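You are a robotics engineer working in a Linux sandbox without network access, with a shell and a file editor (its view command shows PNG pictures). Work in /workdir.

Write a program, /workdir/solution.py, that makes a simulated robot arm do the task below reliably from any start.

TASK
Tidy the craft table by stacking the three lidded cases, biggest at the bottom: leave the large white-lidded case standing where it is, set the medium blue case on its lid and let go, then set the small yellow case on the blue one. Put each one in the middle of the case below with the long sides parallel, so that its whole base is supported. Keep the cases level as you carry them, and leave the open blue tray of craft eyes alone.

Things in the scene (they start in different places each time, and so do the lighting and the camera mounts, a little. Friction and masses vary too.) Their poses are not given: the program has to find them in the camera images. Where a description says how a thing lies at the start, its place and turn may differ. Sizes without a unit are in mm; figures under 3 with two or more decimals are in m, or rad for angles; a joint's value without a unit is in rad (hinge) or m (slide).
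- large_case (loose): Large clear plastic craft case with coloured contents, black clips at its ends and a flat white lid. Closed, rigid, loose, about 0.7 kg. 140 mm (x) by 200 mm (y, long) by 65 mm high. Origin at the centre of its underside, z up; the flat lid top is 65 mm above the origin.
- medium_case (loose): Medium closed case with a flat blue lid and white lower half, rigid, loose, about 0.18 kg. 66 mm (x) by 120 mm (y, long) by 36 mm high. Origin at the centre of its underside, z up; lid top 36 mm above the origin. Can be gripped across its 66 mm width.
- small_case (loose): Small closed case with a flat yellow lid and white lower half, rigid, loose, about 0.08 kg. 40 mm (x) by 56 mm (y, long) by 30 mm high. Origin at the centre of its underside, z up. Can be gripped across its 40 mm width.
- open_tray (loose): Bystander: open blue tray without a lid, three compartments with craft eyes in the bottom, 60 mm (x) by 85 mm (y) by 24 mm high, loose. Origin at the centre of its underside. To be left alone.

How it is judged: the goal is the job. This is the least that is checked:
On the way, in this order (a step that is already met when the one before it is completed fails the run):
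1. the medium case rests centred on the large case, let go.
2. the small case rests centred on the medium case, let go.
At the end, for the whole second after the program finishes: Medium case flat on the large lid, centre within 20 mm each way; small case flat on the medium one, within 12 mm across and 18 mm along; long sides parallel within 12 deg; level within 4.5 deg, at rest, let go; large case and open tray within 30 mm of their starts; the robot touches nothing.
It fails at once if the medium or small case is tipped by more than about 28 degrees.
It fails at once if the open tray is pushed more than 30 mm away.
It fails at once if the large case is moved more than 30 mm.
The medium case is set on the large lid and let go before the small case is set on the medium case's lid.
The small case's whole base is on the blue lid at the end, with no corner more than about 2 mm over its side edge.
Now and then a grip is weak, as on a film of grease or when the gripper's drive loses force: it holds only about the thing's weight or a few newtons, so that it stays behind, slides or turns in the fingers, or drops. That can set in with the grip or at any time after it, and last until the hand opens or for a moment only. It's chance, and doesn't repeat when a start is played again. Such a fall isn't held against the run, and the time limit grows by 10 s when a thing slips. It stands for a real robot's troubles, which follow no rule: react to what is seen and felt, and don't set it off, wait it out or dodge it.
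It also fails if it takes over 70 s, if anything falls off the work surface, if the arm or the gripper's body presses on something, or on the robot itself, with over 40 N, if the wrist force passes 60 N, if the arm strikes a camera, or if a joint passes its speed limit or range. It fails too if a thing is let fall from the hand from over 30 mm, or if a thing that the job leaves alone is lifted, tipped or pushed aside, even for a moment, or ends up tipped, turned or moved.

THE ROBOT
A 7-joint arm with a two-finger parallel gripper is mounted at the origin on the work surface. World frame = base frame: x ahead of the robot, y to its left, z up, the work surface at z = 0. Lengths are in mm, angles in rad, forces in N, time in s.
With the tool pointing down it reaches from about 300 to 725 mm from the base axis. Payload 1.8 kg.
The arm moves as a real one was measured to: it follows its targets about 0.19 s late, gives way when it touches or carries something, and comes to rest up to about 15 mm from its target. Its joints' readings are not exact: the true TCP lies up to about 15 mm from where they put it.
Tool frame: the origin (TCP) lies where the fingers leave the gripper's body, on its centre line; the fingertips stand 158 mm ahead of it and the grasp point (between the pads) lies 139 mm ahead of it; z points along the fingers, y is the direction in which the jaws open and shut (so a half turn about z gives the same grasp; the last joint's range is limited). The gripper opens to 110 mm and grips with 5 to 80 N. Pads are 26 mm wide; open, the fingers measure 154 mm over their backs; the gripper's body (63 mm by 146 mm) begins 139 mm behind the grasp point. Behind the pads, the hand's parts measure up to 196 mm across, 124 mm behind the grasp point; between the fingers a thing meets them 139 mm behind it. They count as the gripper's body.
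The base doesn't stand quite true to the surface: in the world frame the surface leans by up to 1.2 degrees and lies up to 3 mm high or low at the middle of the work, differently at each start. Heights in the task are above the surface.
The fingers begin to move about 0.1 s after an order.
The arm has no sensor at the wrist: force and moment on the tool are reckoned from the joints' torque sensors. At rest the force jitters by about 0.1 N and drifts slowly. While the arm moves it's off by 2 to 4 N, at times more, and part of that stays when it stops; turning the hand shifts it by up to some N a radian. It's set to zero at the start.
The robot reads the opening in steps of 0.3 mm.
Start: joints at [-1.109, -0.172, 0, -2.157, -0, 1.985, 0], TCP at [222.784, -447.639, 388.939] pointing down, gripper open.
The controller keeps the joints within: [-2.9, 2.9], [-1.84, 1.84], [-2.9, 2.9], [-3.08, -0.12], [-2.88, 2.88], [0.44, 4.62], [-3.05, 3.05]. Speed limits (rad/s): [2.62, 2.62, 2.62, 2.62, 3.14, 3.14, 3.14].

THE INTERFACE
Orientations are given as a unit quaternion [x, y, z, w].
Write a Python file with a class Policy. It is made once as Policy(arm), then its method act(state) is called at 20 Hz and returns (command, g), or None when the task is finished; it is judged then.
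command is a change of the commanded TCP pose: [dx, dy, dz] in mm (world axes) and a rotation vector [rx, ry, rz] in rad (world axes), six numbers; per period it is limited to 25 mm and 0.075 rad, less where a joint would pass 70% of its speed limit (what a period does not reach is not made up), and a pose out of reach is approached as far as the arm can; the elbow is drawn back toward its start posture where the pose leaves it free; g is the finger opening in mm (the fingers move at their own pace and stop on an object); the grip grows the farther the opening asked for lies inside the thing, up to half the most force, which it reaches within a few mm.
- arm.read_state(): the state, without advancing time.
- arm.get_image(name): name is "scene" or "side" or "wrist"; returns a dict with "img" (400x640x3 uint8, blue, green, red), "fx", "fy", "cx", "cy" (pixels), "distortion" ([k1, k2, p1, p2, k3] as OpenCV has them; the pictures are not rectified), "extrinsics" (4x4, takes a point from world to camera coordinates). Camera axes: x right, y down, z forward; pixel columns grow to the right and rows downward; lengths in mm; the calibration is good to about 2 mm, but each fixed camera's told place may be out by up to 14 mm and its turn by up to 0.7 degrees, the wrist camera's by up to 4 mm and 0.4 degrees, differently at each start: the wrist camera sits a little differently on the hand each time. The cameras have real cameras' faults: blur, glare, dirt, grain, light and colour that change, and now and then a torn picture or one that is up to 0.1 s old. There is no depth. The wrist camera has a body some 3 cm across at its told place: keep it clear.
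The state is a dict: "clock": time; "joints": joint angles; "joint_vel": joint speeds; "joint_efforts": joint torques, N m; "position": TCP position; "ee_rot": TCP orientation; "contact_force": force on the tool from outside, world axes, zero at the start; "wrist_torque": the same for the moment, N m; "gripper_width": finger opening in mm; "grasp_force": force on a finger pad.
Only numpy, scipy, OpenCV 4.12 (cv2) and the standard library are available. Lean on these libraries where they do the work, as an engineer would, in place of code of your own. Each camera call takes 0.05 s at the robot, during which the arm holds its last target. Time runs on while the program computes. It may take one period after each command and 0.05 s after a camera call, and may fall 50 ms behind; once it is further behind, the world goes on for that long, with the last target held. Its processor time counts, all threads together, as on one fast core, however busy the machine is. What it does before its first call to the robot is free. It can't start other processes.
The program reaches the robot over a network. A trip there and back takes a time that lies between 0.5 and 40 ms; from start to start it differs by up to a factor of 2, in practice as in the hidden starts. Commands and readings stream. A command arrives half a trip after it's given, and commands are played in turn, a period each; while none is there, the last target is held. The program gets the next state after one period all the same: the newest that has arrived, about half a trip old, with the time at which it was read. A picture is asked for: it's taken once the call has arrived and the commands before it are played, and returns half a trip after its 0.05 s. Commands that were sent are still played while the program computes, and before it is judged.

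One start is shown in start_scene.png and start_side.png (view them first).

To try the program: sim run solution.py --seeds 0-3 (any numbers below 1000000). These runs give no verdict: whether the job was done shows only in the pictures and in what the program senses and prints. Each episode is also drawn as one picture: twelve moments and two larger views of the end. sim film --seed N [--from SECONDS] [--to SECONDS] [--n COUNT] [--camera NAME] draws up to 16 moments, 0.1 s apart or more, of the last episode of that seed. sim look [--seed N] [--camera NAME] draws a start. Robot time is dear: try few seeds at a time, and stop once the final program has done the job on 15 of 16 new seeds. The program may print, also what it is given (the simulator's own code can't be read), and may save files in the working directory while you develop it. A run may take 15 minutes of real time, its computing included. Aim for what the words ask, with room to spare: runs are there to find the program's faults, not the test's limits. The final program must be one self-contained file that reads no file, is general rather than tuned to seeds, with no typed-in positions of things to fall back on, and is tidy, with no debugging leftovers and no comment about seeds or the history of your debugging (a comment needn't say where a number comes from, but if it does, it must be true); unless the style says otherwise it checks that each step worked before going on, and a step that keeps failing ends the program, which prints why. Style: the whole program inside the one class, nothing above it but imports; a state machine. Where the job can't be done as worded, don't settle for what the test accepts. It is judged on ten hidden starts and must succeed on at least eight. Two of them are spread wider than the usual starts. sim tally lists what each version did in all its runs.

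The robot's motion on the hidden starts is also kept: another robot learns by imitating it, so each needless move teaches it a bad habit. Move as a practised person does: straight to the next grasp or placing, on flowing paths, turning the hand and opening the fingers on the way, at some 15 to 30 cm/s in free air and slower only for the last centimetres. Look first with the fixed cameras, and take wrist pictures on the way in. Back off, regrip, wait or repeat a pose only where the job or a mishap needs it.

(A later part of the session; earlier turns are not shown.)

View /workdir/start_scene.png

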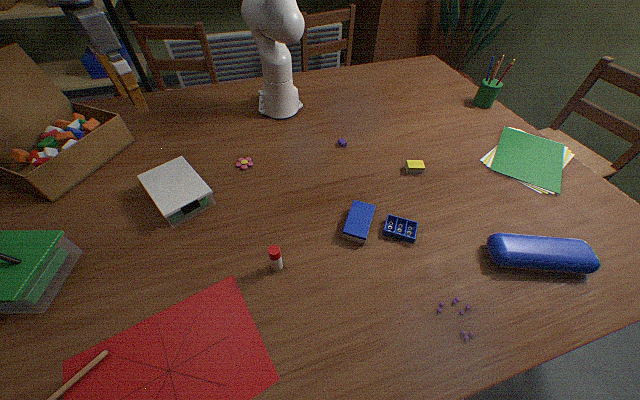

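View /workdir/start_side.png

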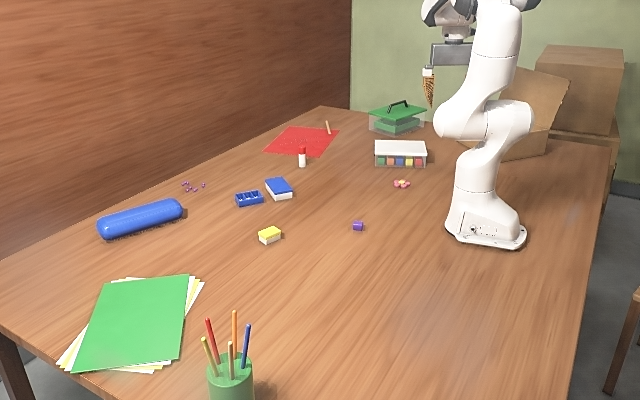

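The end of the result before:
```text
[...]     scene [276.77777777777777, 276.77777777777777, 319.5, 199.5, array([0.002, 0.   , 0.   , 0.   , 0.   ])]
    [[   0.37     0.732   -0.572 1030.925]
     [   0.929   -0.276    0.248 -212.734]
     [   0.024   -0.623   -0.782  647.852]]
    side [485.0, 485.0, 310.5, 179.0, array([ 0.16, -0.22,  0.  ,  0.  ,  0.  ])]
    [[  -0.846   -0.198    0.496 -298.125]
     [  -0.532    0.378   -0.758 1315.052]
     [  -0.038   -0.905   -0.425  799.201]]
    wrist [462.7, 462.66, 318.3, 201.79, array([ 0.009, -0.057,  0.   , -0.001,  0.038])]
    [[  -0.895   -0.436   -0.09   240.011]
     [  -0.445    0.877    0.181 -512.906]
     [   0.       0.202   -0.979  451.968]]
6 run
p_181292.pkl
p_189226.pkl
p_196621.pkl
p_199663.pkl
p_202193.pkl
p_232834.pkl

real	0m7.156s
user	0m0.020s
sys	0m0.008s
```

```bash
cd /workdir; i=0; for t in 196621 232834 181292 189226 202193 199663; do mv data/p_$t.pkl data/s$i.pkl; i=$((i+1)); done
cat > mont.py <<'E'
import pickle,cv2,numpy as np
for n in('scene','side','wrist'):
    im=[pickle.load(open(f'data/s{i}.pkl','rb'))[n][0]['img'] for i in range(6)]
    cv2.imwrite(f'pics/m_{n}.png',np.vstack([np.hstack(im[i:i+2]) for i in (0,2,4)]))
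E
python3 mont.py
```

View /workdir/pics/m_scene.png

View /workdir/pics/m_side.png

View /workdir/pics/m_wrist.png

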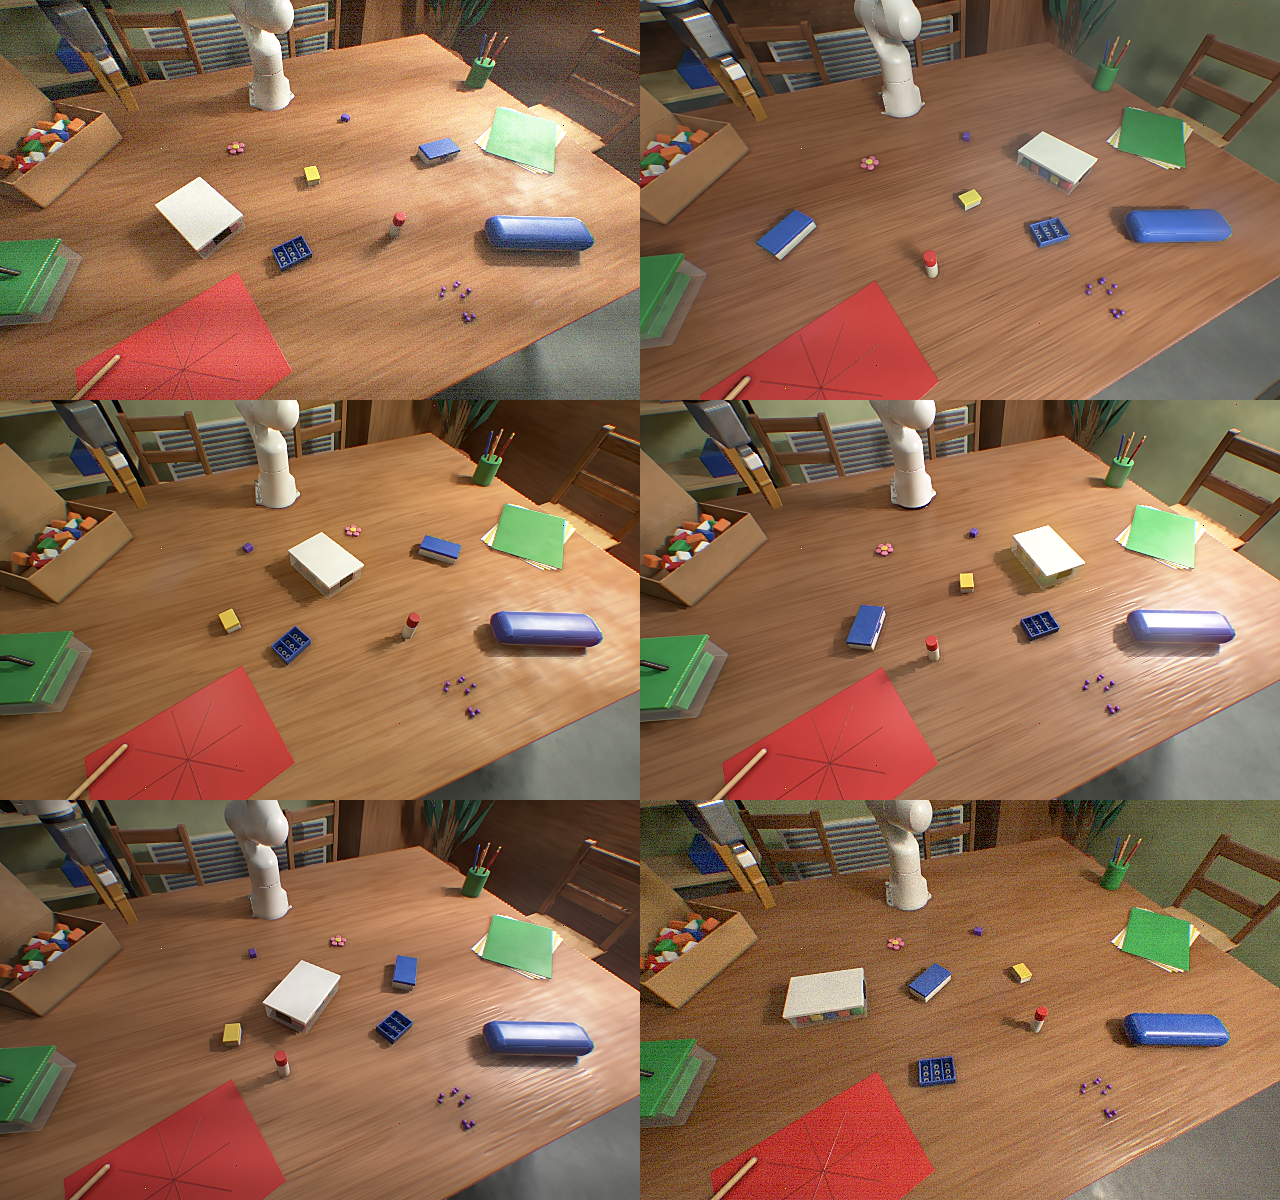

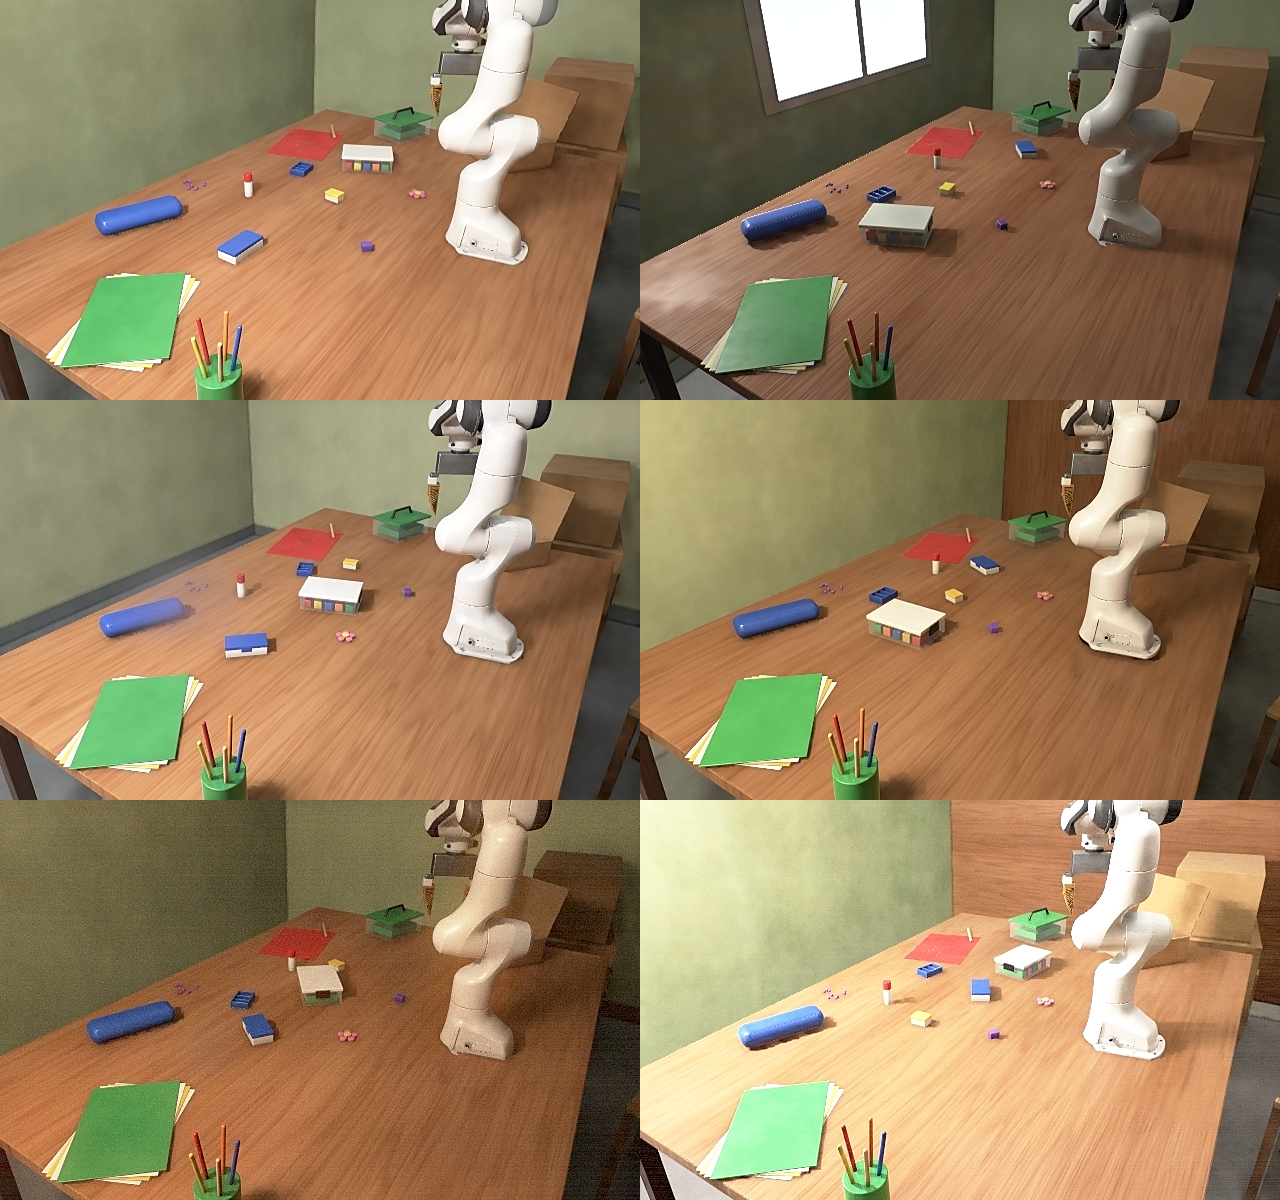

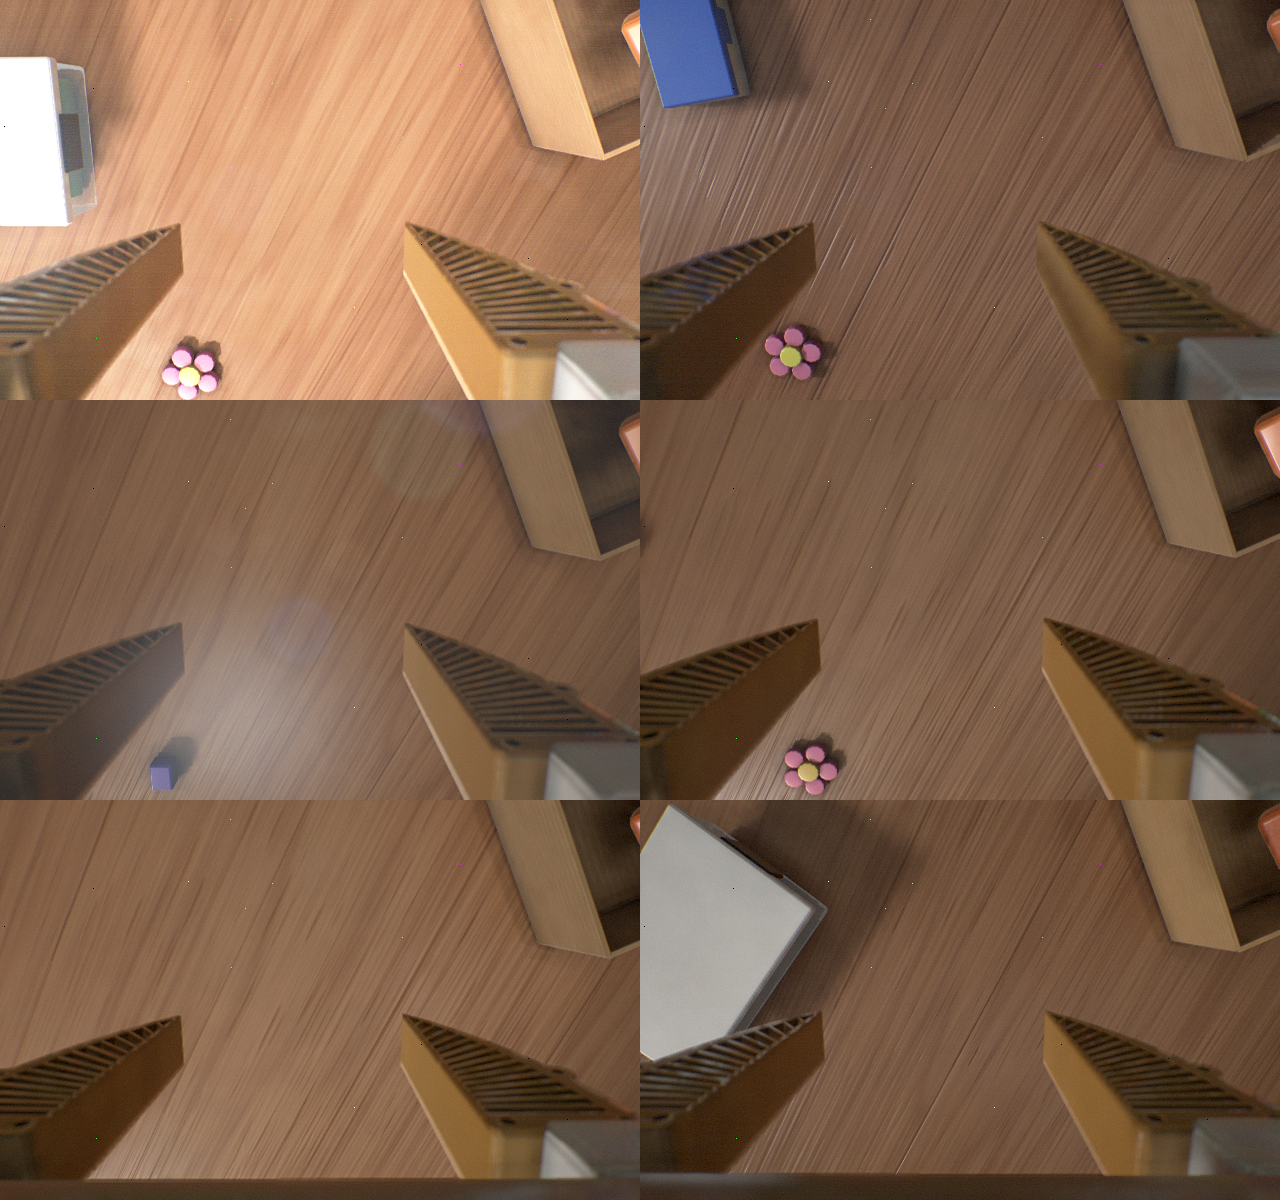

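```bash
cd /workdir; mkdir -p looks; time for s in $(seq 6 35); do for c in scene side; do f=$(sim look --seed $s --camera $c | awk '{print $2}'); mv $f looks/${c}_$s.png; done; done
cat > z.py <<'E'
import pickle,cv2,numpy as np
def proj(c,P):
    E=np.array(c['extrinsics']);K=np.array([[c['fx'],0,c['cx']],[0,c['fy'],c['cy']],[0,0,1]])
    return cv2.projectPoints(P.reshape(-1,3).astype(float),cv2.Rodrigues(E[:3,:3])[0],E[:3,3],K,np.array(c['distortion']))[0].reshape(P.shape[:-1]+(2,)).astype('f4')
X,Y=np.meshgrid(np.arange(0,800,2.5),np.arange(-750,750,2.5),indexing='ij')
P=np.dstack([X,Y,X*0+33]);rows=[]
for i in range(4):
    d=pickle.load(open(f'data/s{i}.pkl','rb'));r=[]
    for n in('scene','side'):
        m=cv2.remap(d[n][0]['img'],proj(d[n][0],P),None,1)
        for R in(300,725): cv2.circle(m,(300,0),int(R/2.5),(0,255,0))
        r.append(m)
    rows.append(np.hstack(r))
cv2.imwrite('pics/top.png',np.vstack(rows))
im=[cv2.resize(cv2.imread(f'looks/scene_{s}.png')[70:330,60:560],None,fx=.8,fy=.8,interpolation=cv2.INTER_AREA) for s in range(6,34)]
cv2.imwrite('pics/m.png',np.vstack([np.hstack(im[i:i+4]) for i in range(0,28,4)]))
E
python3 z.py
```

View /workdir/pics/top.png

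View /workdir/pics/m.png

```text

real	1m1.191s
user	0m1.480s
sys	0m0.432s
```

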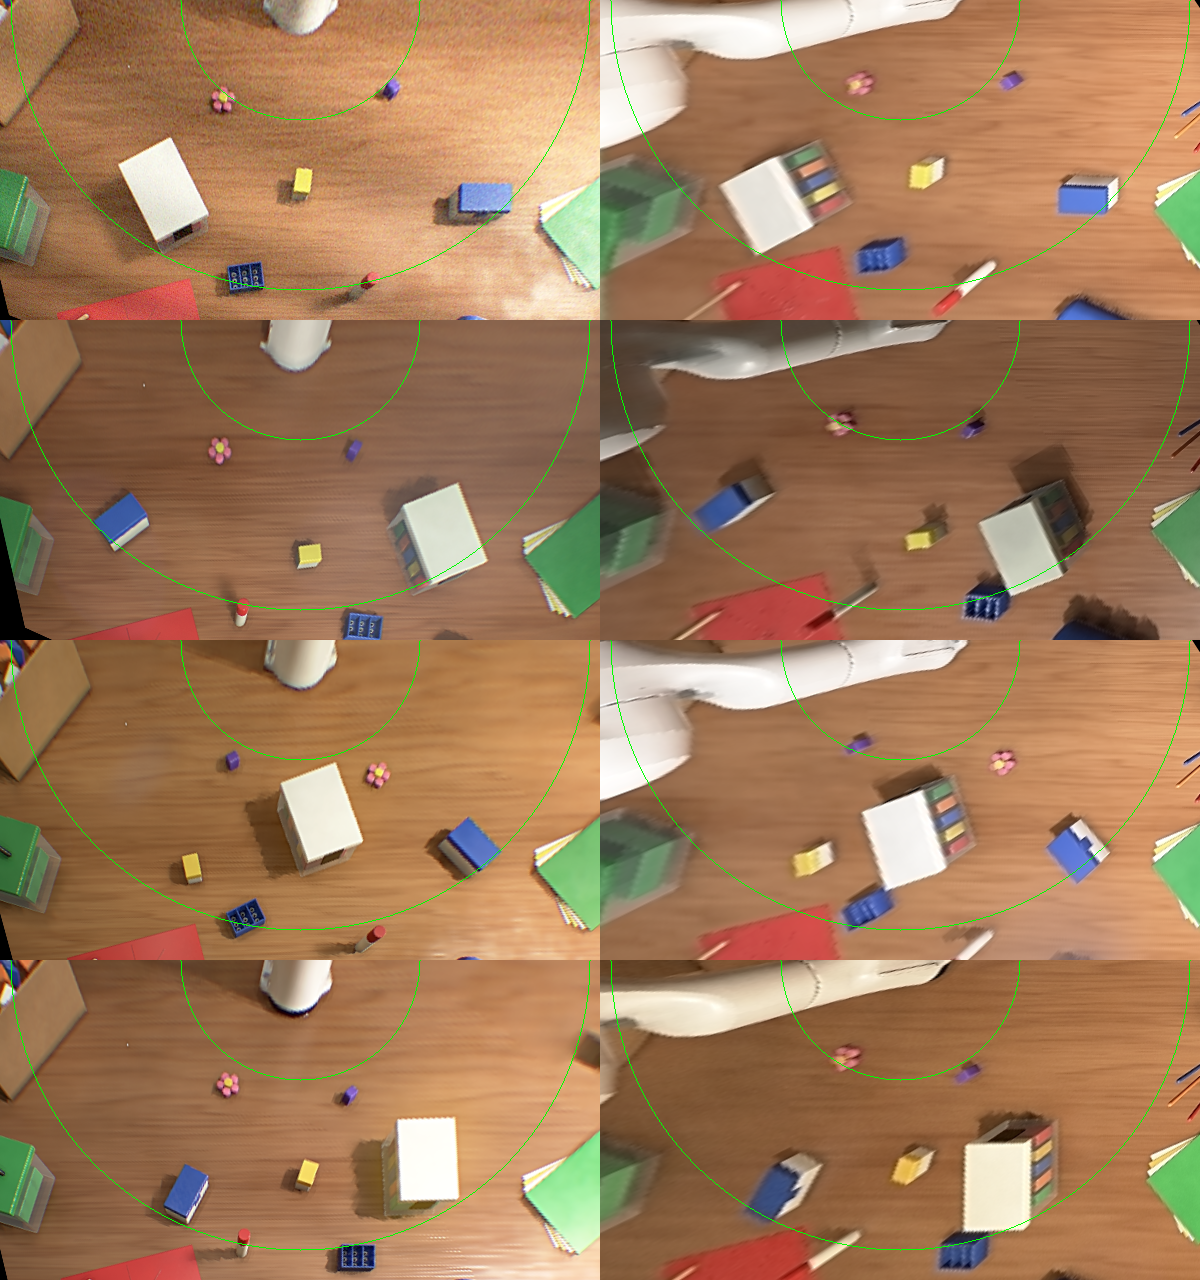

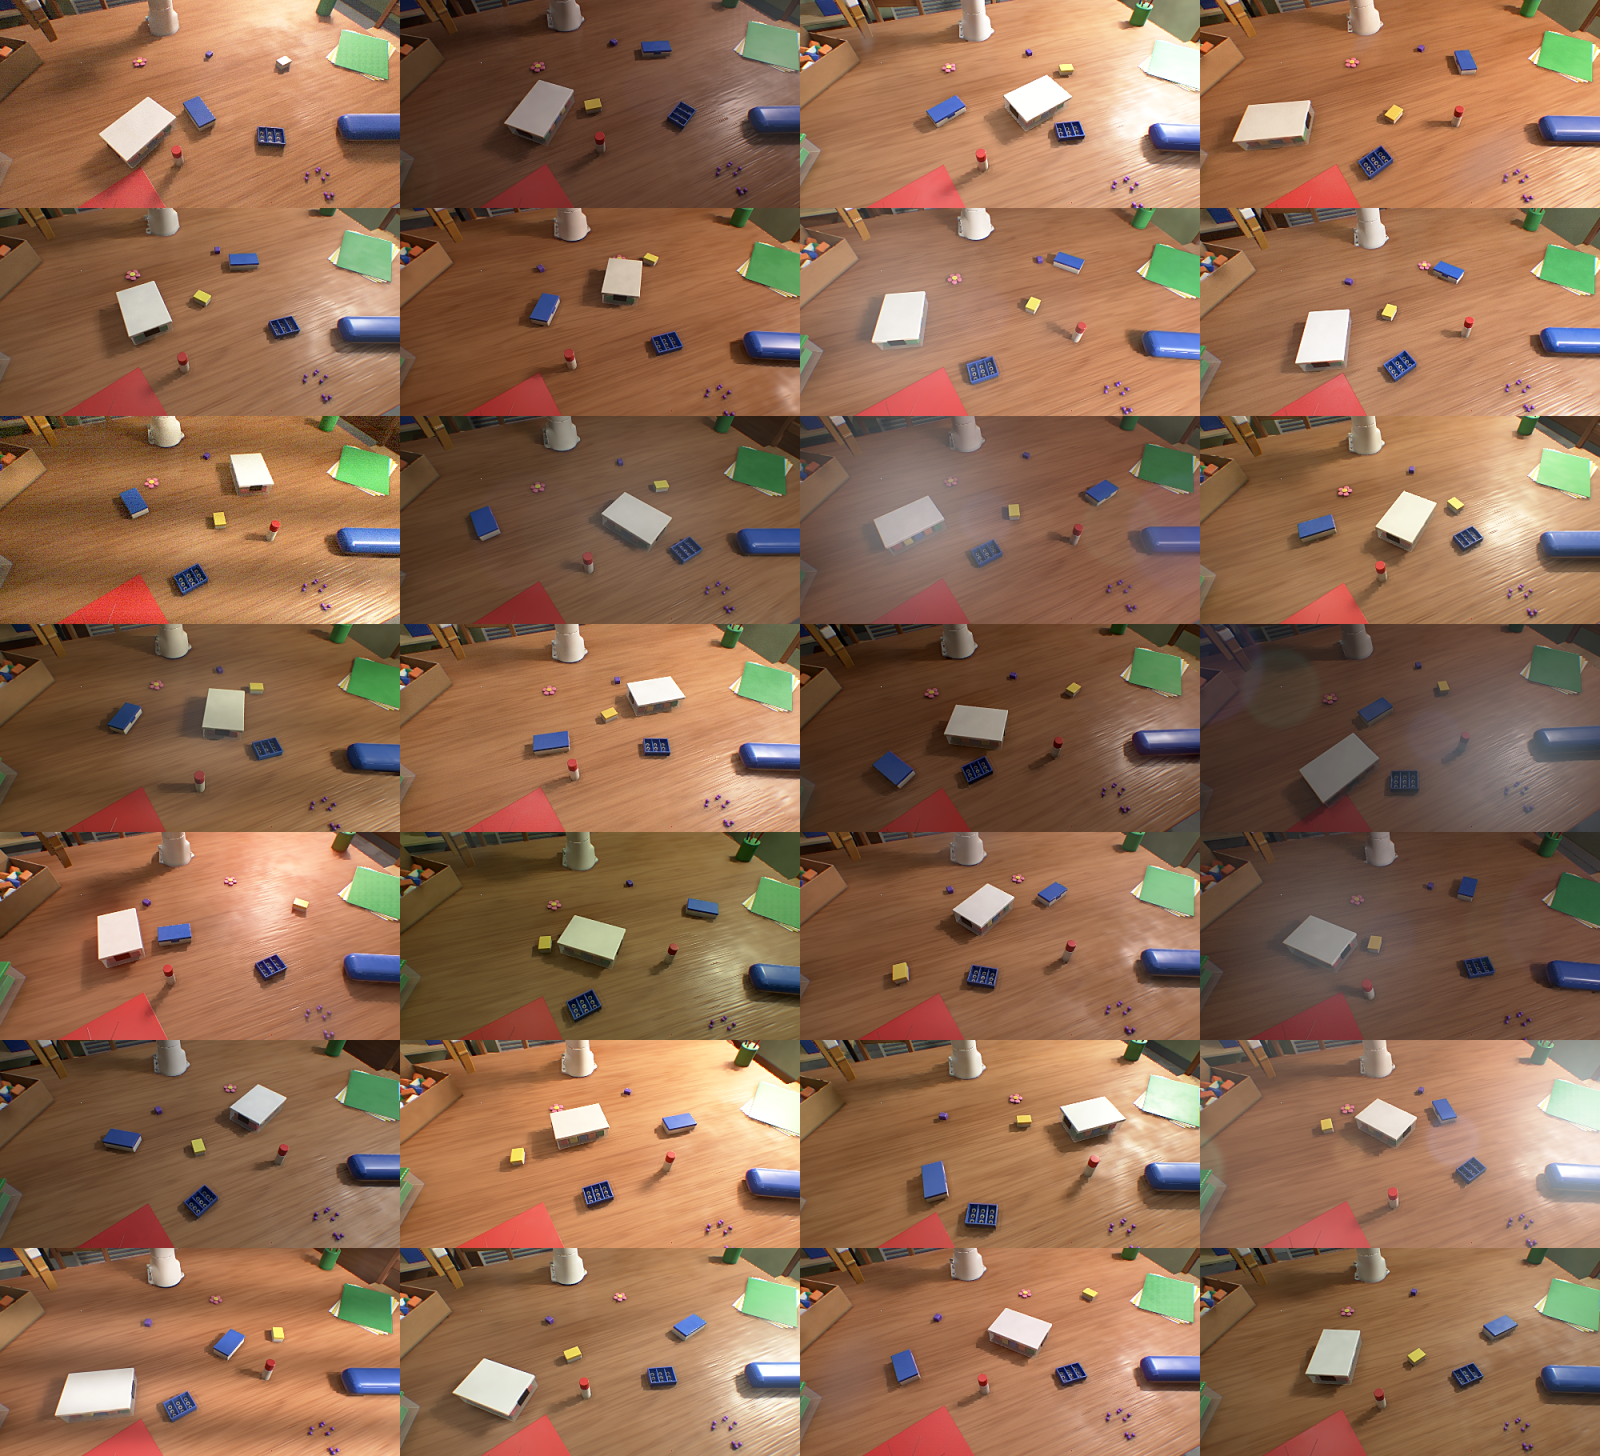

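```bash
cd /workdir; cat > solution.py <<'E'
from collections import deque

import cv2
import numpy as np
from scipy import ndimage, optimize
from scipy.spatial.transform import Rotation


class Policy:
    """Stacks the medium case on the large one, then the small case on the medium one.

    States, run once for each case after the survey:
        survey -> reach -> grip -> carry -> set_down -> release -> withdraw -> done
    A case that slips out of the fingers, or is not where it was expected, leads through
    search back to reach.

    A pose is [x, y, z, yaw]. For a case that is the middle of the lid's top and the direction
    of its long side; for the hand, the TCP and the direction of the tool's x axis. The hand
    frame is the tool frame turned over so that its z points up.
    """

    # Length, width, height, and how far down the sides the lid's colour reaches.
    CASES = {"large": (200.0, 140.0, 65.0, 6.0),
             "medium": (120.0, 66.0, 36.0, 12.0),
             "small": (56.0, 40.0, 30.0, 10.0)}
    JOBS = (("medium", "large"), ("small", "medium"))

    PERIOD = 0.05
    LAG = 0.19
    FINGER = 158.0          # TCP to fingertips
    TIP_GAP = 8.0           # fingertips above the underside of a gripped case
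    JAW_ROOM = 24.0         # opening beyond the case's width
    SQUEEZE = 10.0          # opening asked for inside the case's width
    HEADROOM = 40.0         # clearance over the stack while travelling
    BASE_KEEP_OUT = 340.0   # paths bend round the base at this radius
    SPEED, CLIMB, CREEP, ACCEL = 280.0, 200.0, 25.0, 650.0
    TURN_SPEED, TURN_ACCEL = 1.2, 3.5
    TOUCH_FORCE = 4.0
    MAX_TRIES = 4
    FLIP = np.diag([1.0, -1.0, -1.0])

    def __init__(self, arm):
        cv2.setNumThreads(1)
        self.arm = arm
        self.now = arm.read_state()
        self.hand = self.hand_pose(self.now)
        self.ref = self.hand.copy()         # where the hand is meant to be
        self.velocity = np.zeros(4)
        self.trim = np.zeros(6)             # added to the reference to cancel the arm's sag
        self.sent = (self.hand[:3].copy(), Rotation.from_quat(self.now["ee_rot"]))
        self.trail = deque([(self.now["clock"], *self.ref)], maxlen=12)
        self.forces = deque(maxlen=10)
        self.opening = 110.0
        self.mount = None                   # hand frame -> wrist camera
        self.poses = {}
        self.sightings = []
        self.last_picture = -1.0
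        self.held = None                    # the gripped case's pose in the hand frame
        self.job = 0
        self.tries = 0
        self.clear_z = -np.inf              # the hand rises to this before it moves sideways
        self.goal = self.ref.copy()
        self.state, self.since = self.survey, self.now["clock"]

    def act(self, state):
        self.now = state
        self.hand = self.hand_pose(state)
        self.forces.append(state["contact_force"][2])
        self.state()
        if self.state == self.done:
            return None
        return self.command(), self.opening

    # ------------------------------------------------------------------ states

    def survey(self):
        """Find the three cases with the fixed cameras."""
        shots = [self.picture("scene"), self.picture("side")]
        for name in self.CASES:
            if self.poses.get(name) is None:
                self.poses[name] = self.locate(shots, name)
        missing = [name for name, pose in self.poses.items() if pose is None]
        if missing:
            self.retry(f"the fixed cameras do not show the {missing[0]} case")
            return
        to_world = np.eye(4)
        to_world[:3, :3] = Rotation.from_quat(self.now["ee_rot"]).as_matrix() @ self.FLIP
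        to_world[:3, 3] = self.now["position"]
        self.mount = np.array(self.arm.get_image("wrist")["extrinsics"]) @ to_world
        self.tries = 0
        self.start_reach()

    def reach(self):
        """Swing over the case and come down round it, steering by the wrist camera."""
        name, below = self.JOBS[self.job]
        _, width, height, _ = self.CASES[name]
        if self.hand[2] > self.clear_z:
            self.opening = width + self.JAW_ROOM
        lid_z = self.poses[name][2] + self.FINGER
        if self.picture_due() and self.hand[2] > lid_z + 5:
            self.sight(self.picture("wrist"), name)
        case = self.poses[name]
        lid_z = case[2] + self.FINGER
        self.goal = np.array([case[0], case[1], lid_z - height + self.TIP_GAP,
                              self.goal[3] + self.half_turn(case[3] - self.goal[3])])
        cruise_z = self.poses[below][2] + self.HEADROOM + self.FINGER
        self.swoop(cruise_z, lid_z + 10, self.goal[2])

        bumped = self.hand[2] < lid_z + 20 and self.push() > 2.5 * self.TOUCH_FORCE
        if self.hand[2] < self.goal[2] + (8 if bumped else 2.5):
            self.goal[2] = max(self.goal[2], self.hand[2] + 3) if bumped else self.goal[2]
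            self.enter(self.grip)
        elif bumped:
            self.start_search(f"the fingers met something beside the {name} case")
        elif self.elapsed() > 8 or (self.misses > 6 and not self.sightings):
            self.start_search(f"could not line up with the {name} case")

    def grip(self):
        """Close the fingers, and check by their opening and force that they hold the case."""
        name, below = self.JOBS[self.job]
        width = self.CASES[name][1]
        self.opening = width - self.SQUEEZE
        self.glide(self.goal)
        if abs(self.now["gripper_width"] - width) < 5 and self.now["grasp_force"] > 15:
            self.held = self.relative(self.hand, self.poses[name])
            self.see_held(self.picture("wrist"))
            self.clear_z = self.ref[2] + 40
            self.aim(self.poses[below])
            self.enter(self.carry)
        elif self.elapsed() > 1.5:
            self.start_search(f"no firm grip on the {name} case")

    def carry(self):
        """Lift the case and bring it to just above the middle of the lid below."""
        name, below = self.JOBS[self.job]
        if self.lost():
            return
        if self.picture_due():
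            shot = self.picture("wrist")
            self.see_held(shot)
            self.sight(shot, below)
        self.goal = self.placing_pose()
        self.swoop(self.goal[2] + self.HEADROOM, self.goal[2] + 12, self.goal[2] + 2)
        if self.ref[2] < self.goal[2] + 8 and self.offset() < 4 and self.sightings:
            self.rest_force = np.median(self.forces)
            self.enter(self.set_down)
        elif self.elapsed() > 10:
            self.stop(f"could not line up with the {below} case")

    def set_down(self):
        """Creep down until the lid below takes the load."""
        if self.lost():
            return
        self.glide(self.goal - [0, 0, 25, 0], climb=self.CREEP)
        if self.forces[-1] - self.rest_force > self.TOUCH_FORCE:
            self.goal[2] = self.ref[2] + self.CREEP * self.LAG
            self.enter(self.release)
        elif self.elapsed() > 3:
            self.stop("nothing was felt under the case")

    def release(self):
        """Open the fingers clear of the case."""
        name, _ = self.JOBS[self.job]
        width = self.CASES[name][1]
        self.opening = width + self.JAW_ROOM
        self.glide(self.goal)
        if self.now["gripper_width"] > width + self.JAW_ROOM / 2:
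            self.poses[name] = self.compose(self.hand, self.held)
            self.held = None
            self.clear_z = self.poses[name][2] + self.FINGER + 15
            self.goal[2] = self.poses[name][2] + self.FINGER + self.HEADROOM
            self.enter(self.withdraw)
        elif self.elapsed() > 3:
            self.stop("the fingers do not open")

    def withdraw(self):
        """Rise off the case, and check on the way that it stands where it should."""
        name, below = self.JOBS[self.job]
        self.glide(self.goal)
        if self.ref[2] < self.clear_z:
            return
        shot = self.picture("wrist")
        top = self.measure(shot, name, self.poses[name])
        self.hide(shot, self.box(name, top, 3))
        under = self.measure(shot, below, self.poses[below])
        print(name, self.relative(under, top))
        self.poses[name] = top
        self.job += 1
        self.tries = 0
        if self.job < len(self.JOBS):
            self.start_reach()
        else:
            self.enter(self.finish)

    def finish(self):
        self.glide(self.goal)
        if self.hand[2] > self.goal[2] - 10:
            self.enter(self.done)

    def search(self):
        self.stop("search")

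    def done(self):
        """The program has ended."""

    # ------------------------------------------------------------- transitions

    def enter(self, state):
        self.state, self.since = state, self.now["clock"]

    def elapsed(self):
        return self.now["clock"] - self.since

    def stop(self, why):
        print(f"Stopping: {why}.")
        self.enter(self.done)

    def retry(self, why):
        """Count a failed step; False, with the program stopped, once it has failed too often."""
        self.tries += 1
        if self.tries > self.MAX_TRIES:
            self.stop(why)
            return False
        print(f"Trying again: {why}.")
        return True

    def start_reach(self):
        self.aim(self.poses[self.JOBS[self.job][0]])
        self.enter(self.reach)

    def start_search(self, why):
        if self.retry(why):
            self.enter(self.search)

    def lost(self):
        name, _ = self.JOBS[self.job]
        if self.now["gripper_width"] > self.CASES[name][1] - 0.7 * self.SQUEEZE:
            return False
        self.start_search(f"the {name} case slipped out of the fingers")
        return True

    def push(self):
        """The recent rise of the upward force on the tool."""
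        return self.forces[-1] - np.median(self.forces)

    # ------------------------------------------------------------------ motion

    def aim(self, case):
        """Head for a case, with whichever hand turn is shorter and keeps the wrist mid-range."""
        bearing = np.arctan2(case[1], case[0])
        twists = self.half_turn(case[3] - bearing) + np.pi * np.arange(-1, 2)
        twist = min(twists[np.abs(twists) < 2.1],
                    key=lambda t: abs(bearing + t - self.ref[3]) + 0.4 * abs(t))
        self.goal = np.array([case[0], case[1], self.ref[2], bearing + twist])
        self.sightings = []
        self.misses = 0

    def placing_pose(self):
        """The hand pose at which the held case stands centred on the one below."""
        name, below = self.JOBS[self.job]
        lid = self.poses[below]
        yaw = self.goal[3] + self.half_turn(lid[3] - self.held[3] - self.goal[3])
        lever = self.compose(np.array([0, 0, 0, yaw]), self.held)[:3]
        return np.append(lid[:3] + [0, 0, self.CASES[name][2]] - lever, yaw)

    def offset(self):
        """How far the fingers are from being lined up over the goal."""
        return (np.linalg.norm(self.hand[:2] - self.goal[:2])
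                + 40 * abs(self.half_turn(self.hand[3] - self.goal[3])))

    def swoop(self, cruise_z, gate_z, end_z):
        """Travel at cruise_z and curve down to end_z, passing gate_z only when lined up."""
        away = np.linalg.norm(self.goal[:2] - self.ref[:2]) + 60 * abs(self.goal[3] - self.ref[3])
        ceiling = np.clip(self.ref[2], cruise_z, cruise_z + 0.3 * away)
        if not self.sightings:
            z = ceiling
        elif self.offset() < (4 if self.ref[2] > gate_z - 2 else 8):
            z = end_z
        else:
            z = min(ceiling, gate_z + 1.5 * max(away, self.offset() - 12))
        climb = self.CLIMB if z > self.ref[2] else np.clip(3 * (self.ref[2] - end_z), 40, 150)
        if self.ref[2] < self.clear_z:
            self.glide(np.array([*self.ref[:2], max(z, self.clear_z + 5), self.ref[3]]))
        else:
            self.clear_z = -np.inf
            self.glide(np.array([*self.goal[:2], z, self.goal[3]]), climb)

    def glide(self, goal, climb=CLIMB):
        """Move the reference one period toward a pose, within speed and acceleration limits."""
        error = goal - self.ref
        error[:2] = self.round_base(goal[:2])
        for axes, speed, accel in ((slice(0, 2), self.SPEED, self.ACCEL),
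                                   (slice(2, 3), climb, self.ACCEL),
                                   (slice(3, 4), self.TURN_SPEED, self.TURN_ACCEL)):
            distance = np.linalg.norm(error[axes]) + 1e-9
            pace = min(speed, np.sqrt(1.3 * accel * distance), 8 * distance)
            change = error[axes] / distance * pace - self.velocity[axes]
            self.velocity[axes] += change * min(1, accel * self.PERIOD / (np.linalg.norm(change) + 1e-9))
        self.ref = self.ref + self.velocity * self.PERIOD

    def round_base(self, target):
        """The way to a point, turned aside if the straight line passes too near the base."""
        here = complex(*self.ref[:2])
        way = complex(*target) - here
        radius = min(self.BASE_KEEP_OUT, abs(here), np.linalg.norm(target))
        tangent = np.arcsin(radius / abs(here))
        heading = np.angle(way / -here)
        if abs(heading) < tangent and abs(way) > abs(here) * np.cos(heading):
            way *= np.exp(1j * (np.copysign(tangent, heading) - heading))
        return way.real, way.imag

    def command(self):
        """The step from the pose last sent to the reference, trimmed for the arm's sag."""
        clock = self.arm.read_state()["clock"]
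        trail = np.array(self.trail)
        due = np.array([np.interp(self.now["clock"] - self.LAG, trail[:, 0], column)
                        for column in trail[:, 1:].T])
        turn = self.pointing_down(due[3]) * Rotation.from_quat(self.now["ee_rot"]).inv()
        error = np.append(due[:3] - self.hand[:3], turn.as_rotvec())
        gain = np.full(6, 0.12)
        if self.state in (self.set_down, self.release, self.grip):
            gain[2 if self.state == self.set_down else slice(None)] = 0
        limit = np.array([25, 25, 25, 0.06, 0.06, 0.06])
        self.trim = np.clip(self.trim + gain * np.clip(error, -limit / 4, limit / 4), -limit, limit)
        self.trail.append((clock + self.PERIOD, *self.ref))

        position = self.ref[:3] + self.trim[:3]
        rotation = Rotation.from_rotvec(self.trim[3:]) * self.pointing_down(self.ref[3])
        step = np.append(position - self.sent[0], (rotation * self.sent[1].inv()).as_rotvec())
        self.sent = (position, rotation)
        return step

    # ---------------------------------------------------------------- geometry

    @staticmethod
    def half_turn(angle):
        """An angle reduced to within a quarter turn of zero, as a half turn changes nothing."""
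        return (angle + np.pi / 2) % np.pi - np.pi / 2

    @staticmethod
    def spin(yaw):
        c, s = np.cos(yaw), np.sin(yaw)
        return np.array([[c, -s, 0], [s, c, 0], [0, 0, 1]])

    @staticmethod
    def hand_pose(state):
        x_axis = Rotation.from_quat(state["ee_rot"]).apply([1, 0, 0])
        return np.append(state["position"], np.arctan2(x_axis[1], x_axis[0]))

    def pointing_down(self, yaw):
        return Rotation.from_matrix(self.spin(yaw) @ self.FLIP)

    def compose(self, frame, pose):
        return np.append(frame[:3] + self.spin(frame[3]) @ pose[:3], frame[3] + pose[3])

    def relative(self, frame, pose):
        return np.append(self.spin(-frame[3]) @ (pose[:3] - frame[:3]),
                         self.half_turn(pose[3] - frame[3]))

    def box(self, name, pose, margin):
        """The eight corners of a case, widened by a margin."""
        length, width, height, _ = self.CASES[name]
        corners = [(x * (length / 2 + margin), y * (width / 2 + margin), z)
                   for x in (-1, 1) for y in (-1, 1) for z in (0, -height)]
        return corners @ self.spin(pose[3]).T + pose[:3]

    # ------------------------------------------------------------------ vision

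    def picture(self, camera):
        """A camera's picture, with a mask "clear" of the pixels that the hand does not cover."""
        shot = dict(self.arm.get_image(camera))
        shot["img"] = cv2.GaussianBlur(shot["img"], (3, 3), 0.7)
        shot["clear"] = np.full(shot["img"].shape[:2], 255, np.uint8)
        if camera == "wrist":
            self.last_picture = self.now["clock"]
            shot["clear"][-35:] = 0
            inner = self.now["gripper_width"] / 2 - 4
            for side in (-1, 1):
                finger = [(x, side * (inner + y), -z) for x in (-18, 18)
                          for z, back in ((self.FINGER + 2, 11), (20, 52)) for y in (0, back)]
                self.hide(dict(shot, extrinsics=self.mount), np.array(finger))
        return shot

    def picture_due(self):
        """Wrist pictures are taken at intervals on the last part of the way to the goal."""
        return (self.offset() < 110 and self.ref[2] >= self.clear_z
                and self.now["clock"] - self.last_picture > 0.28)

    def hide(self, shot, corners):
        outline = cv2.convexHull(self.project(shot, corners).round().astype(np.int32))
        cv2.fillConvexPoly(shot["clear"], outline, 0)

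    @staticmethod
    def project(shot, points):
        """Pixels of an array of points (cv2.projectPoints is too slow for whole grids)."""
        extrinsics = np.asarray(shot["extrinsics"])
        seen = points @ extrinsics[:3, :3].T + extrinsics[:3, 3]
        x, y = (np.clip(seen[..., i] / np.maximum(seen[..., 2], 1), -1.3, 1.3) for i in (0, 1))
        k1, k2, p1, p2, k3 = shot["distortion"]
        r2 = np.minimum(x * x + y * y, 1.0)
        radial = 1 + r2 * (k1 + r2 * (k2 + r2 * k3))
        u = x * radial + 2 * p1 * x * y + p2 * (r2 + 2 * x * x)
        v = y * radial + 2 * p2 * x * y + p1 * (r2 + 2 * y * y)
        return np.stack([shot["fx"] * u + shot["cx"], shot["fy"] * v + shot["cy"]], -1)

    def sample(self, shot, name, points):
        """How much a grid of points looks like a case's lid, and which of them are in view."""
        pixels = self.project(shot, points).astype(np.float32)
        colours = cv2.remap(shot["img"], pixels, None, cv2.INTER_LINEAR, borderMode=cv2.BORDER_REPLICATE)
        blue, green, red = cv2.split(colours.astype(np.float32))
        if name == "large":
            likeness = np.minimum(np.minimum(blue, green), red)
        elif name == "medium":
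            likeness = blue - red
        else:
            likeness = green - blue - np.abs(red - green)
        return likeness, cv2.remap(shot["clear"], pixels, None, cv2.INTER_NEAREST) > 0

    def match(self, shot, name, centre, span, cell, yaws):
        """Slide a lid-shaped template over a top view of the level plane through centre.

        Returns the best score at each cell, and the pose that goes with it.
        """
        length, width = self.CASES[name][:2]
        xs, ys = (np.arange(-half, half + 1, cell) for half in span)
        grid = np.stack(np.broadcast_arrays(xs[:, None], ys, 0.0), -1) + centre
        likeness, clear = self.sample(shot, name, grid)
        clear = clear.astype(np.float32)
        layers = [clear, clear * likeness, clear * likeness ** 2]
        rim = 2.5 * cell
        count = int((np.hypot(length, width) / 2 + rim) / cell) + 1
        dx, dy = np.mgrid[-count:count + 1, -count:count + 1] * cell
        scores = []
        for yaw in yaws:
            c, s = np.cos(yaw), np.sin(yaw)
            beyond = np.maximum(np.abs(c * dx + s * dy) - length / 2, np.abs(c * dy - s * dx) - width / 2)
            lid = np.clip(0.5 - beyond / cell, 0, 1)
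            ring = np.clip(0.5 - (beyond - rim) / cell, 0, 1) - lid
            share, total, squares = (cv2.filter2D(layer, -1, lid / lid.sum()) for layer in layers)
            ring_share, ring_total = (cv2.filter2D(layer, -1, ring / ring.sum()) for layer in layers[:2])
            in_view = (share > 0.15) & (ring_share > 0.3)
            share, ring_share = np.maximum(share, 0.01), np.maximum(ring_share, 0.01)
            mean = total / share
            spread = np.sqrt(np.maximum(squares / share - mean ** 2, 0))
            scores.append(in_view * (mean - ring_total / ring_share - 0.7 * spread))
        return np.max(scores, 0), np.dstack([grid, np.asarray(yaws)[np.argmax(scores, 0)]])

    def locate(self, shots, name):
        """A case's rough pose on the table from the scene and side pictures, or None."""
        _, width, height, _ = self.CASES[name]
        cell = 3.5 + width / 25
        yaws = np.arange(12) * np.pi / 12
        (scene, poses), (side, side_poses) = (
            self.match(shot, name, [420, 0, height], (400, 760), cell, yaws) for shot in shots)
        radius = np.hypot(poses[..., 0], poses[..., 1])
        in_reach = (radius > 270) & (radius < 760)
        scene, side = (np.maximum(score, 0) * in_reach for score in (scene, side))
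        slack = 2 * int(35 / cell) + 1
        near_scene, near_side = (ndimage.maximum_filter(score, slack) for score in (scene, side))
        by_scene = scene + np.sqrt(scene * near_side)
        by_side = 0.5 * (side + np.sqrt(side * near_scene))
        score, poses = (by_scene, poses) if by_scene.max() > by_side.max() else (by_side, side_poses)
        if score.max() < 8:
            return None
        return poses.reshape(-1, 4)[score.argmax()]

    def fit(self, shot, name, pose):
        """Refine a case's pose on the edges of its lid; None if they do not bear it out."""
        length, width, _, skirt = self.CASES[name]
        along = np.linspace(-0.85, 0.85, 20)
        sides = np.repeat(np.arange(4), len(along))
        normals = np.array([[1.0, 0, 0], [-1, 0, 0], [0, 1, 0], [0, -1, 0]])[sides]
        outline = (normals + normals[:, [1, 0, 2]] * np.tile(along, 4)[:, None]) * [length / 2, width / 2, 0]
        extent = (outline * normals).sum(1)
        eye = np.linalg.inv(shot["extrinsics"])[:3, 3]
        guess = pose
        for window in (9.0, 4.0):
            spin = self.spin(pose[3])
            points, outward = outline @ spin.T + pose[:3], normals @ spin.T
            # Where a side faces the camera, the lid's colour ends at the foot of its skirt.
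            points[:, 2] -= skirt * (((eye - points) * outward).sum(1) > 0)
            drop = points[:, 2] - pose[2]
            steps = np.arange(-window, window + 0.1, 0.25)
            likeness, clear = self.sample(shot, name, points[:, None] + steps[:, None] * outward[:, None])
            fall = -ndimage.gaussian_filter1d(likeness, 3, axis=1, order=1, mode="nearest")
            rows, best = np.arange(len(points)), (fall * clear).argmax(1)
            visible = clear[:, len(steps) // 2]
            if visible.sum() < 16:
                return None
            strength = fall[rows, best] * ndimage.minimum_filter1d(clear, 7, axis=1)[rows, best]
            found = strength > max(0.5, 0.25 * np.percentile(strength[visible], 75))
            rays = points + steps[best, None] * outward - eye

            def gaps(p):
                edges = eye + rays * ((p[2] + drop - eye[2]) / rays[:, 2])[:, None]
                return (((edges - p[:3]) @ self.spin(p[3])) * normals).sum(1) - extent

            pose = optimize.least_squares(
                lambda p: np.append(gaps(p)[found], (p - guess) * [0.02, 0.02, 0.03, 1.0]), pose,
                loss="soft_l1", f_scale=0.5, x_scale=[1, 1, 4, 0.02], ftol=1e-3, max_nfev=15).x
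        agree = found & (np.abs(gaps(pose)) < 1.5)
        counts = np.bincount(sides[agree], minlength=4)
        if agree.sum() < 0.6 * visible.sum() or min(counts[:2].max(), *counts[2:]) < 3:
            return None
        return pose

    def measure(self, shot, name, guess, doubt=25.0, any_turn=False):
        """A case's pose from a wrist picture, looked for within doubt of a guess; or None."""
        length, width = self.CASES[name][:2]
        yaws = guess[3] + (np.arange(12) * np.pi / 12 if any_turn else np.array([-0.13, 0, 0.13]))
        span = doubt + np.hypot(length, width) / 2 + 10
        score, poses = self.match(shot, name, guess[:3], (span, span), 2 + width / 60, yaws)
        score[np.linalg.norm(poses[..., :2] - guess[:2], axis=-1) > doubt] = 0
        if score.max() < 5:
            return None
        return self.fit(shot, name, poses.reshape(-1, 4)[score.argmax()])

    def sight(self, shot, name):
        """Update a case's pose from a wrist picture; pictures taken at speed count for less."""
        first = not self.sightings
        pose = self.measure(shot, name, self.poses[name], 60.0 if first else 35.0,
                            any_turn=first and self.held is None)
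        if pose is None:
            self.misses += 1
            return
        pose[3] = self.poses[name][3] + self.half_turn(pose[3] - self.poses[name][3])
        self.sightings.append((pose, 1 / (3 + self.offset()) ** 2))
        poses, weights = zip(*self.sightings[-3:])
        self.poses[name] = np.average(poses, axis=0, weights=weights)

    def see_held(self, shot):
        """Update where the case sits in the fingers, and mask it out of the picture."""
        name, _ = self.JOBS[self.job]
        view = dict(shot, extrinsics=self.mount)
        pose = self.fit(dict(view, clear=np.full_like(shot["clear"], 255)), name, self.held)
        if pose is not None:
            self.held = pose
        self.hide(view, self.box(name, self.held, 2))
E
cat > tfix.py <<'E'
import pickle,cv2,numpy as np,time,glob
from solution import Policy
cv2.setNumThreads(1)
P=Policy.__new__(Policy);out=[]
class A:
    def get_image(s,n): return s.d[n]
P.arm=A()
for s in range(36):
    d=pickle.load(open(f'data/s{s if s<6 else 2}.pkl','rb'));d={n:d[n][0] for n in('scene','side')}
    if s>=6:
        for n in d:
            im=cv2.imread(f'looks/{n}_{s}.png')
            d[n]['img']=im
    P.arm.d=d;sh=[P.picture(n) for n in d];im=d['scene']['img'].copy();t=time.time()
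    for n in P.CASES:
        p=P.locate(sh,n)
        if p is None: print(s,n,'none');continue
        cv2.polylines(im,[P.project(sh[0],P.box(n,p,4)[[0,2,6,4]]).round().astype('i4')],True,{'l':(0,0,255),'m':(0,255,0),'s':(255,255,0)}[n[0]])
    if s<2:print(time.time()-t)
    out.append(cv2.resize(im[90:310,80:520],None,fx=.85,fy=.85,interpolation=cv2.INTER_AREA))
cv2.imwrite('pics/m.png',np.vstack([np.hstack(out[i:i+4]) for i in range(0,36,4)]))
E
python3 tfix.py
```

View /workdir/pics/m.png

```text
0.567225456237793
0.5594892501831055
```

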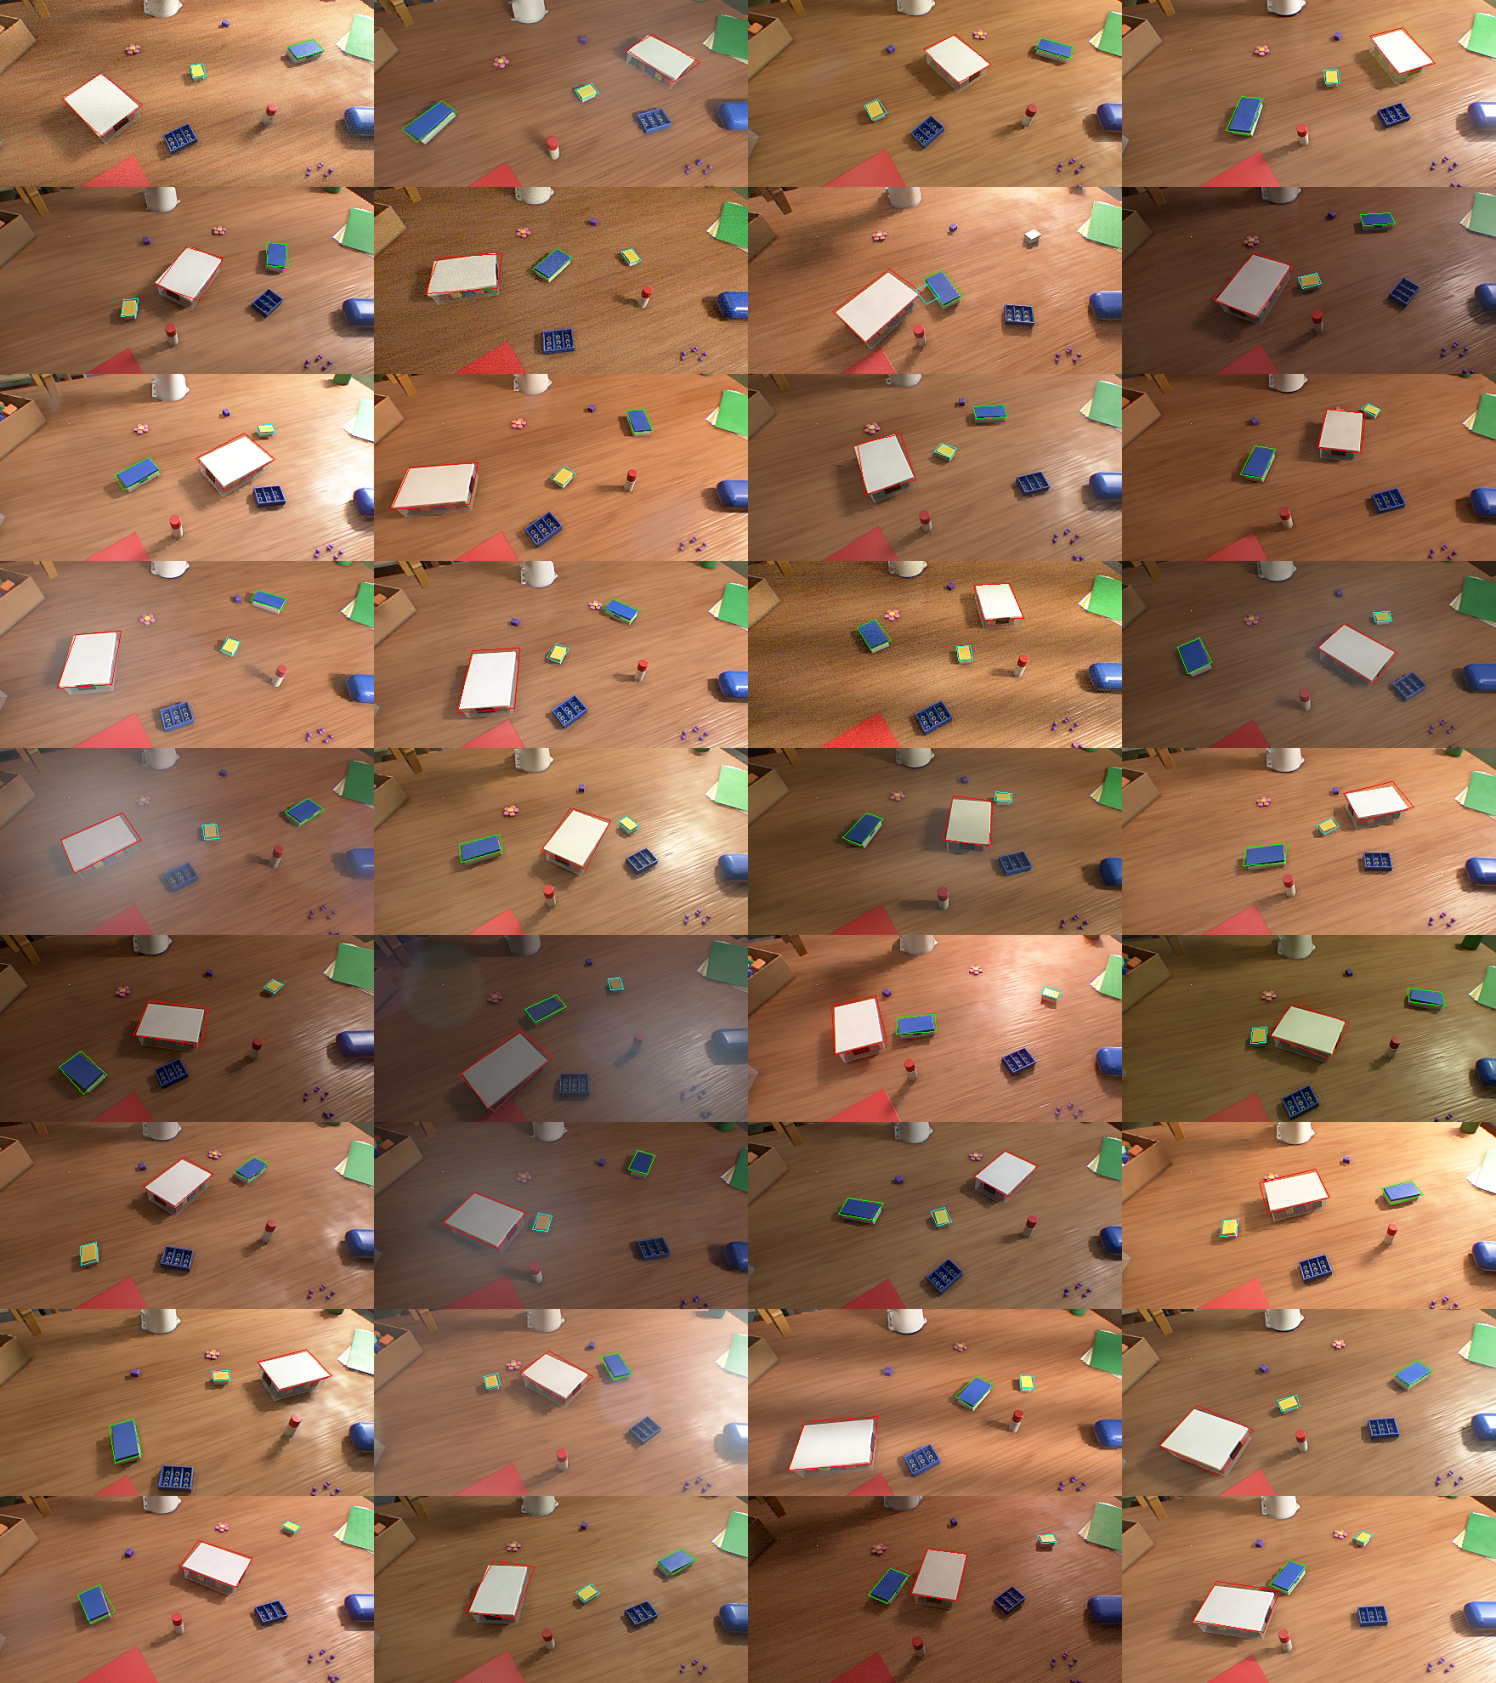

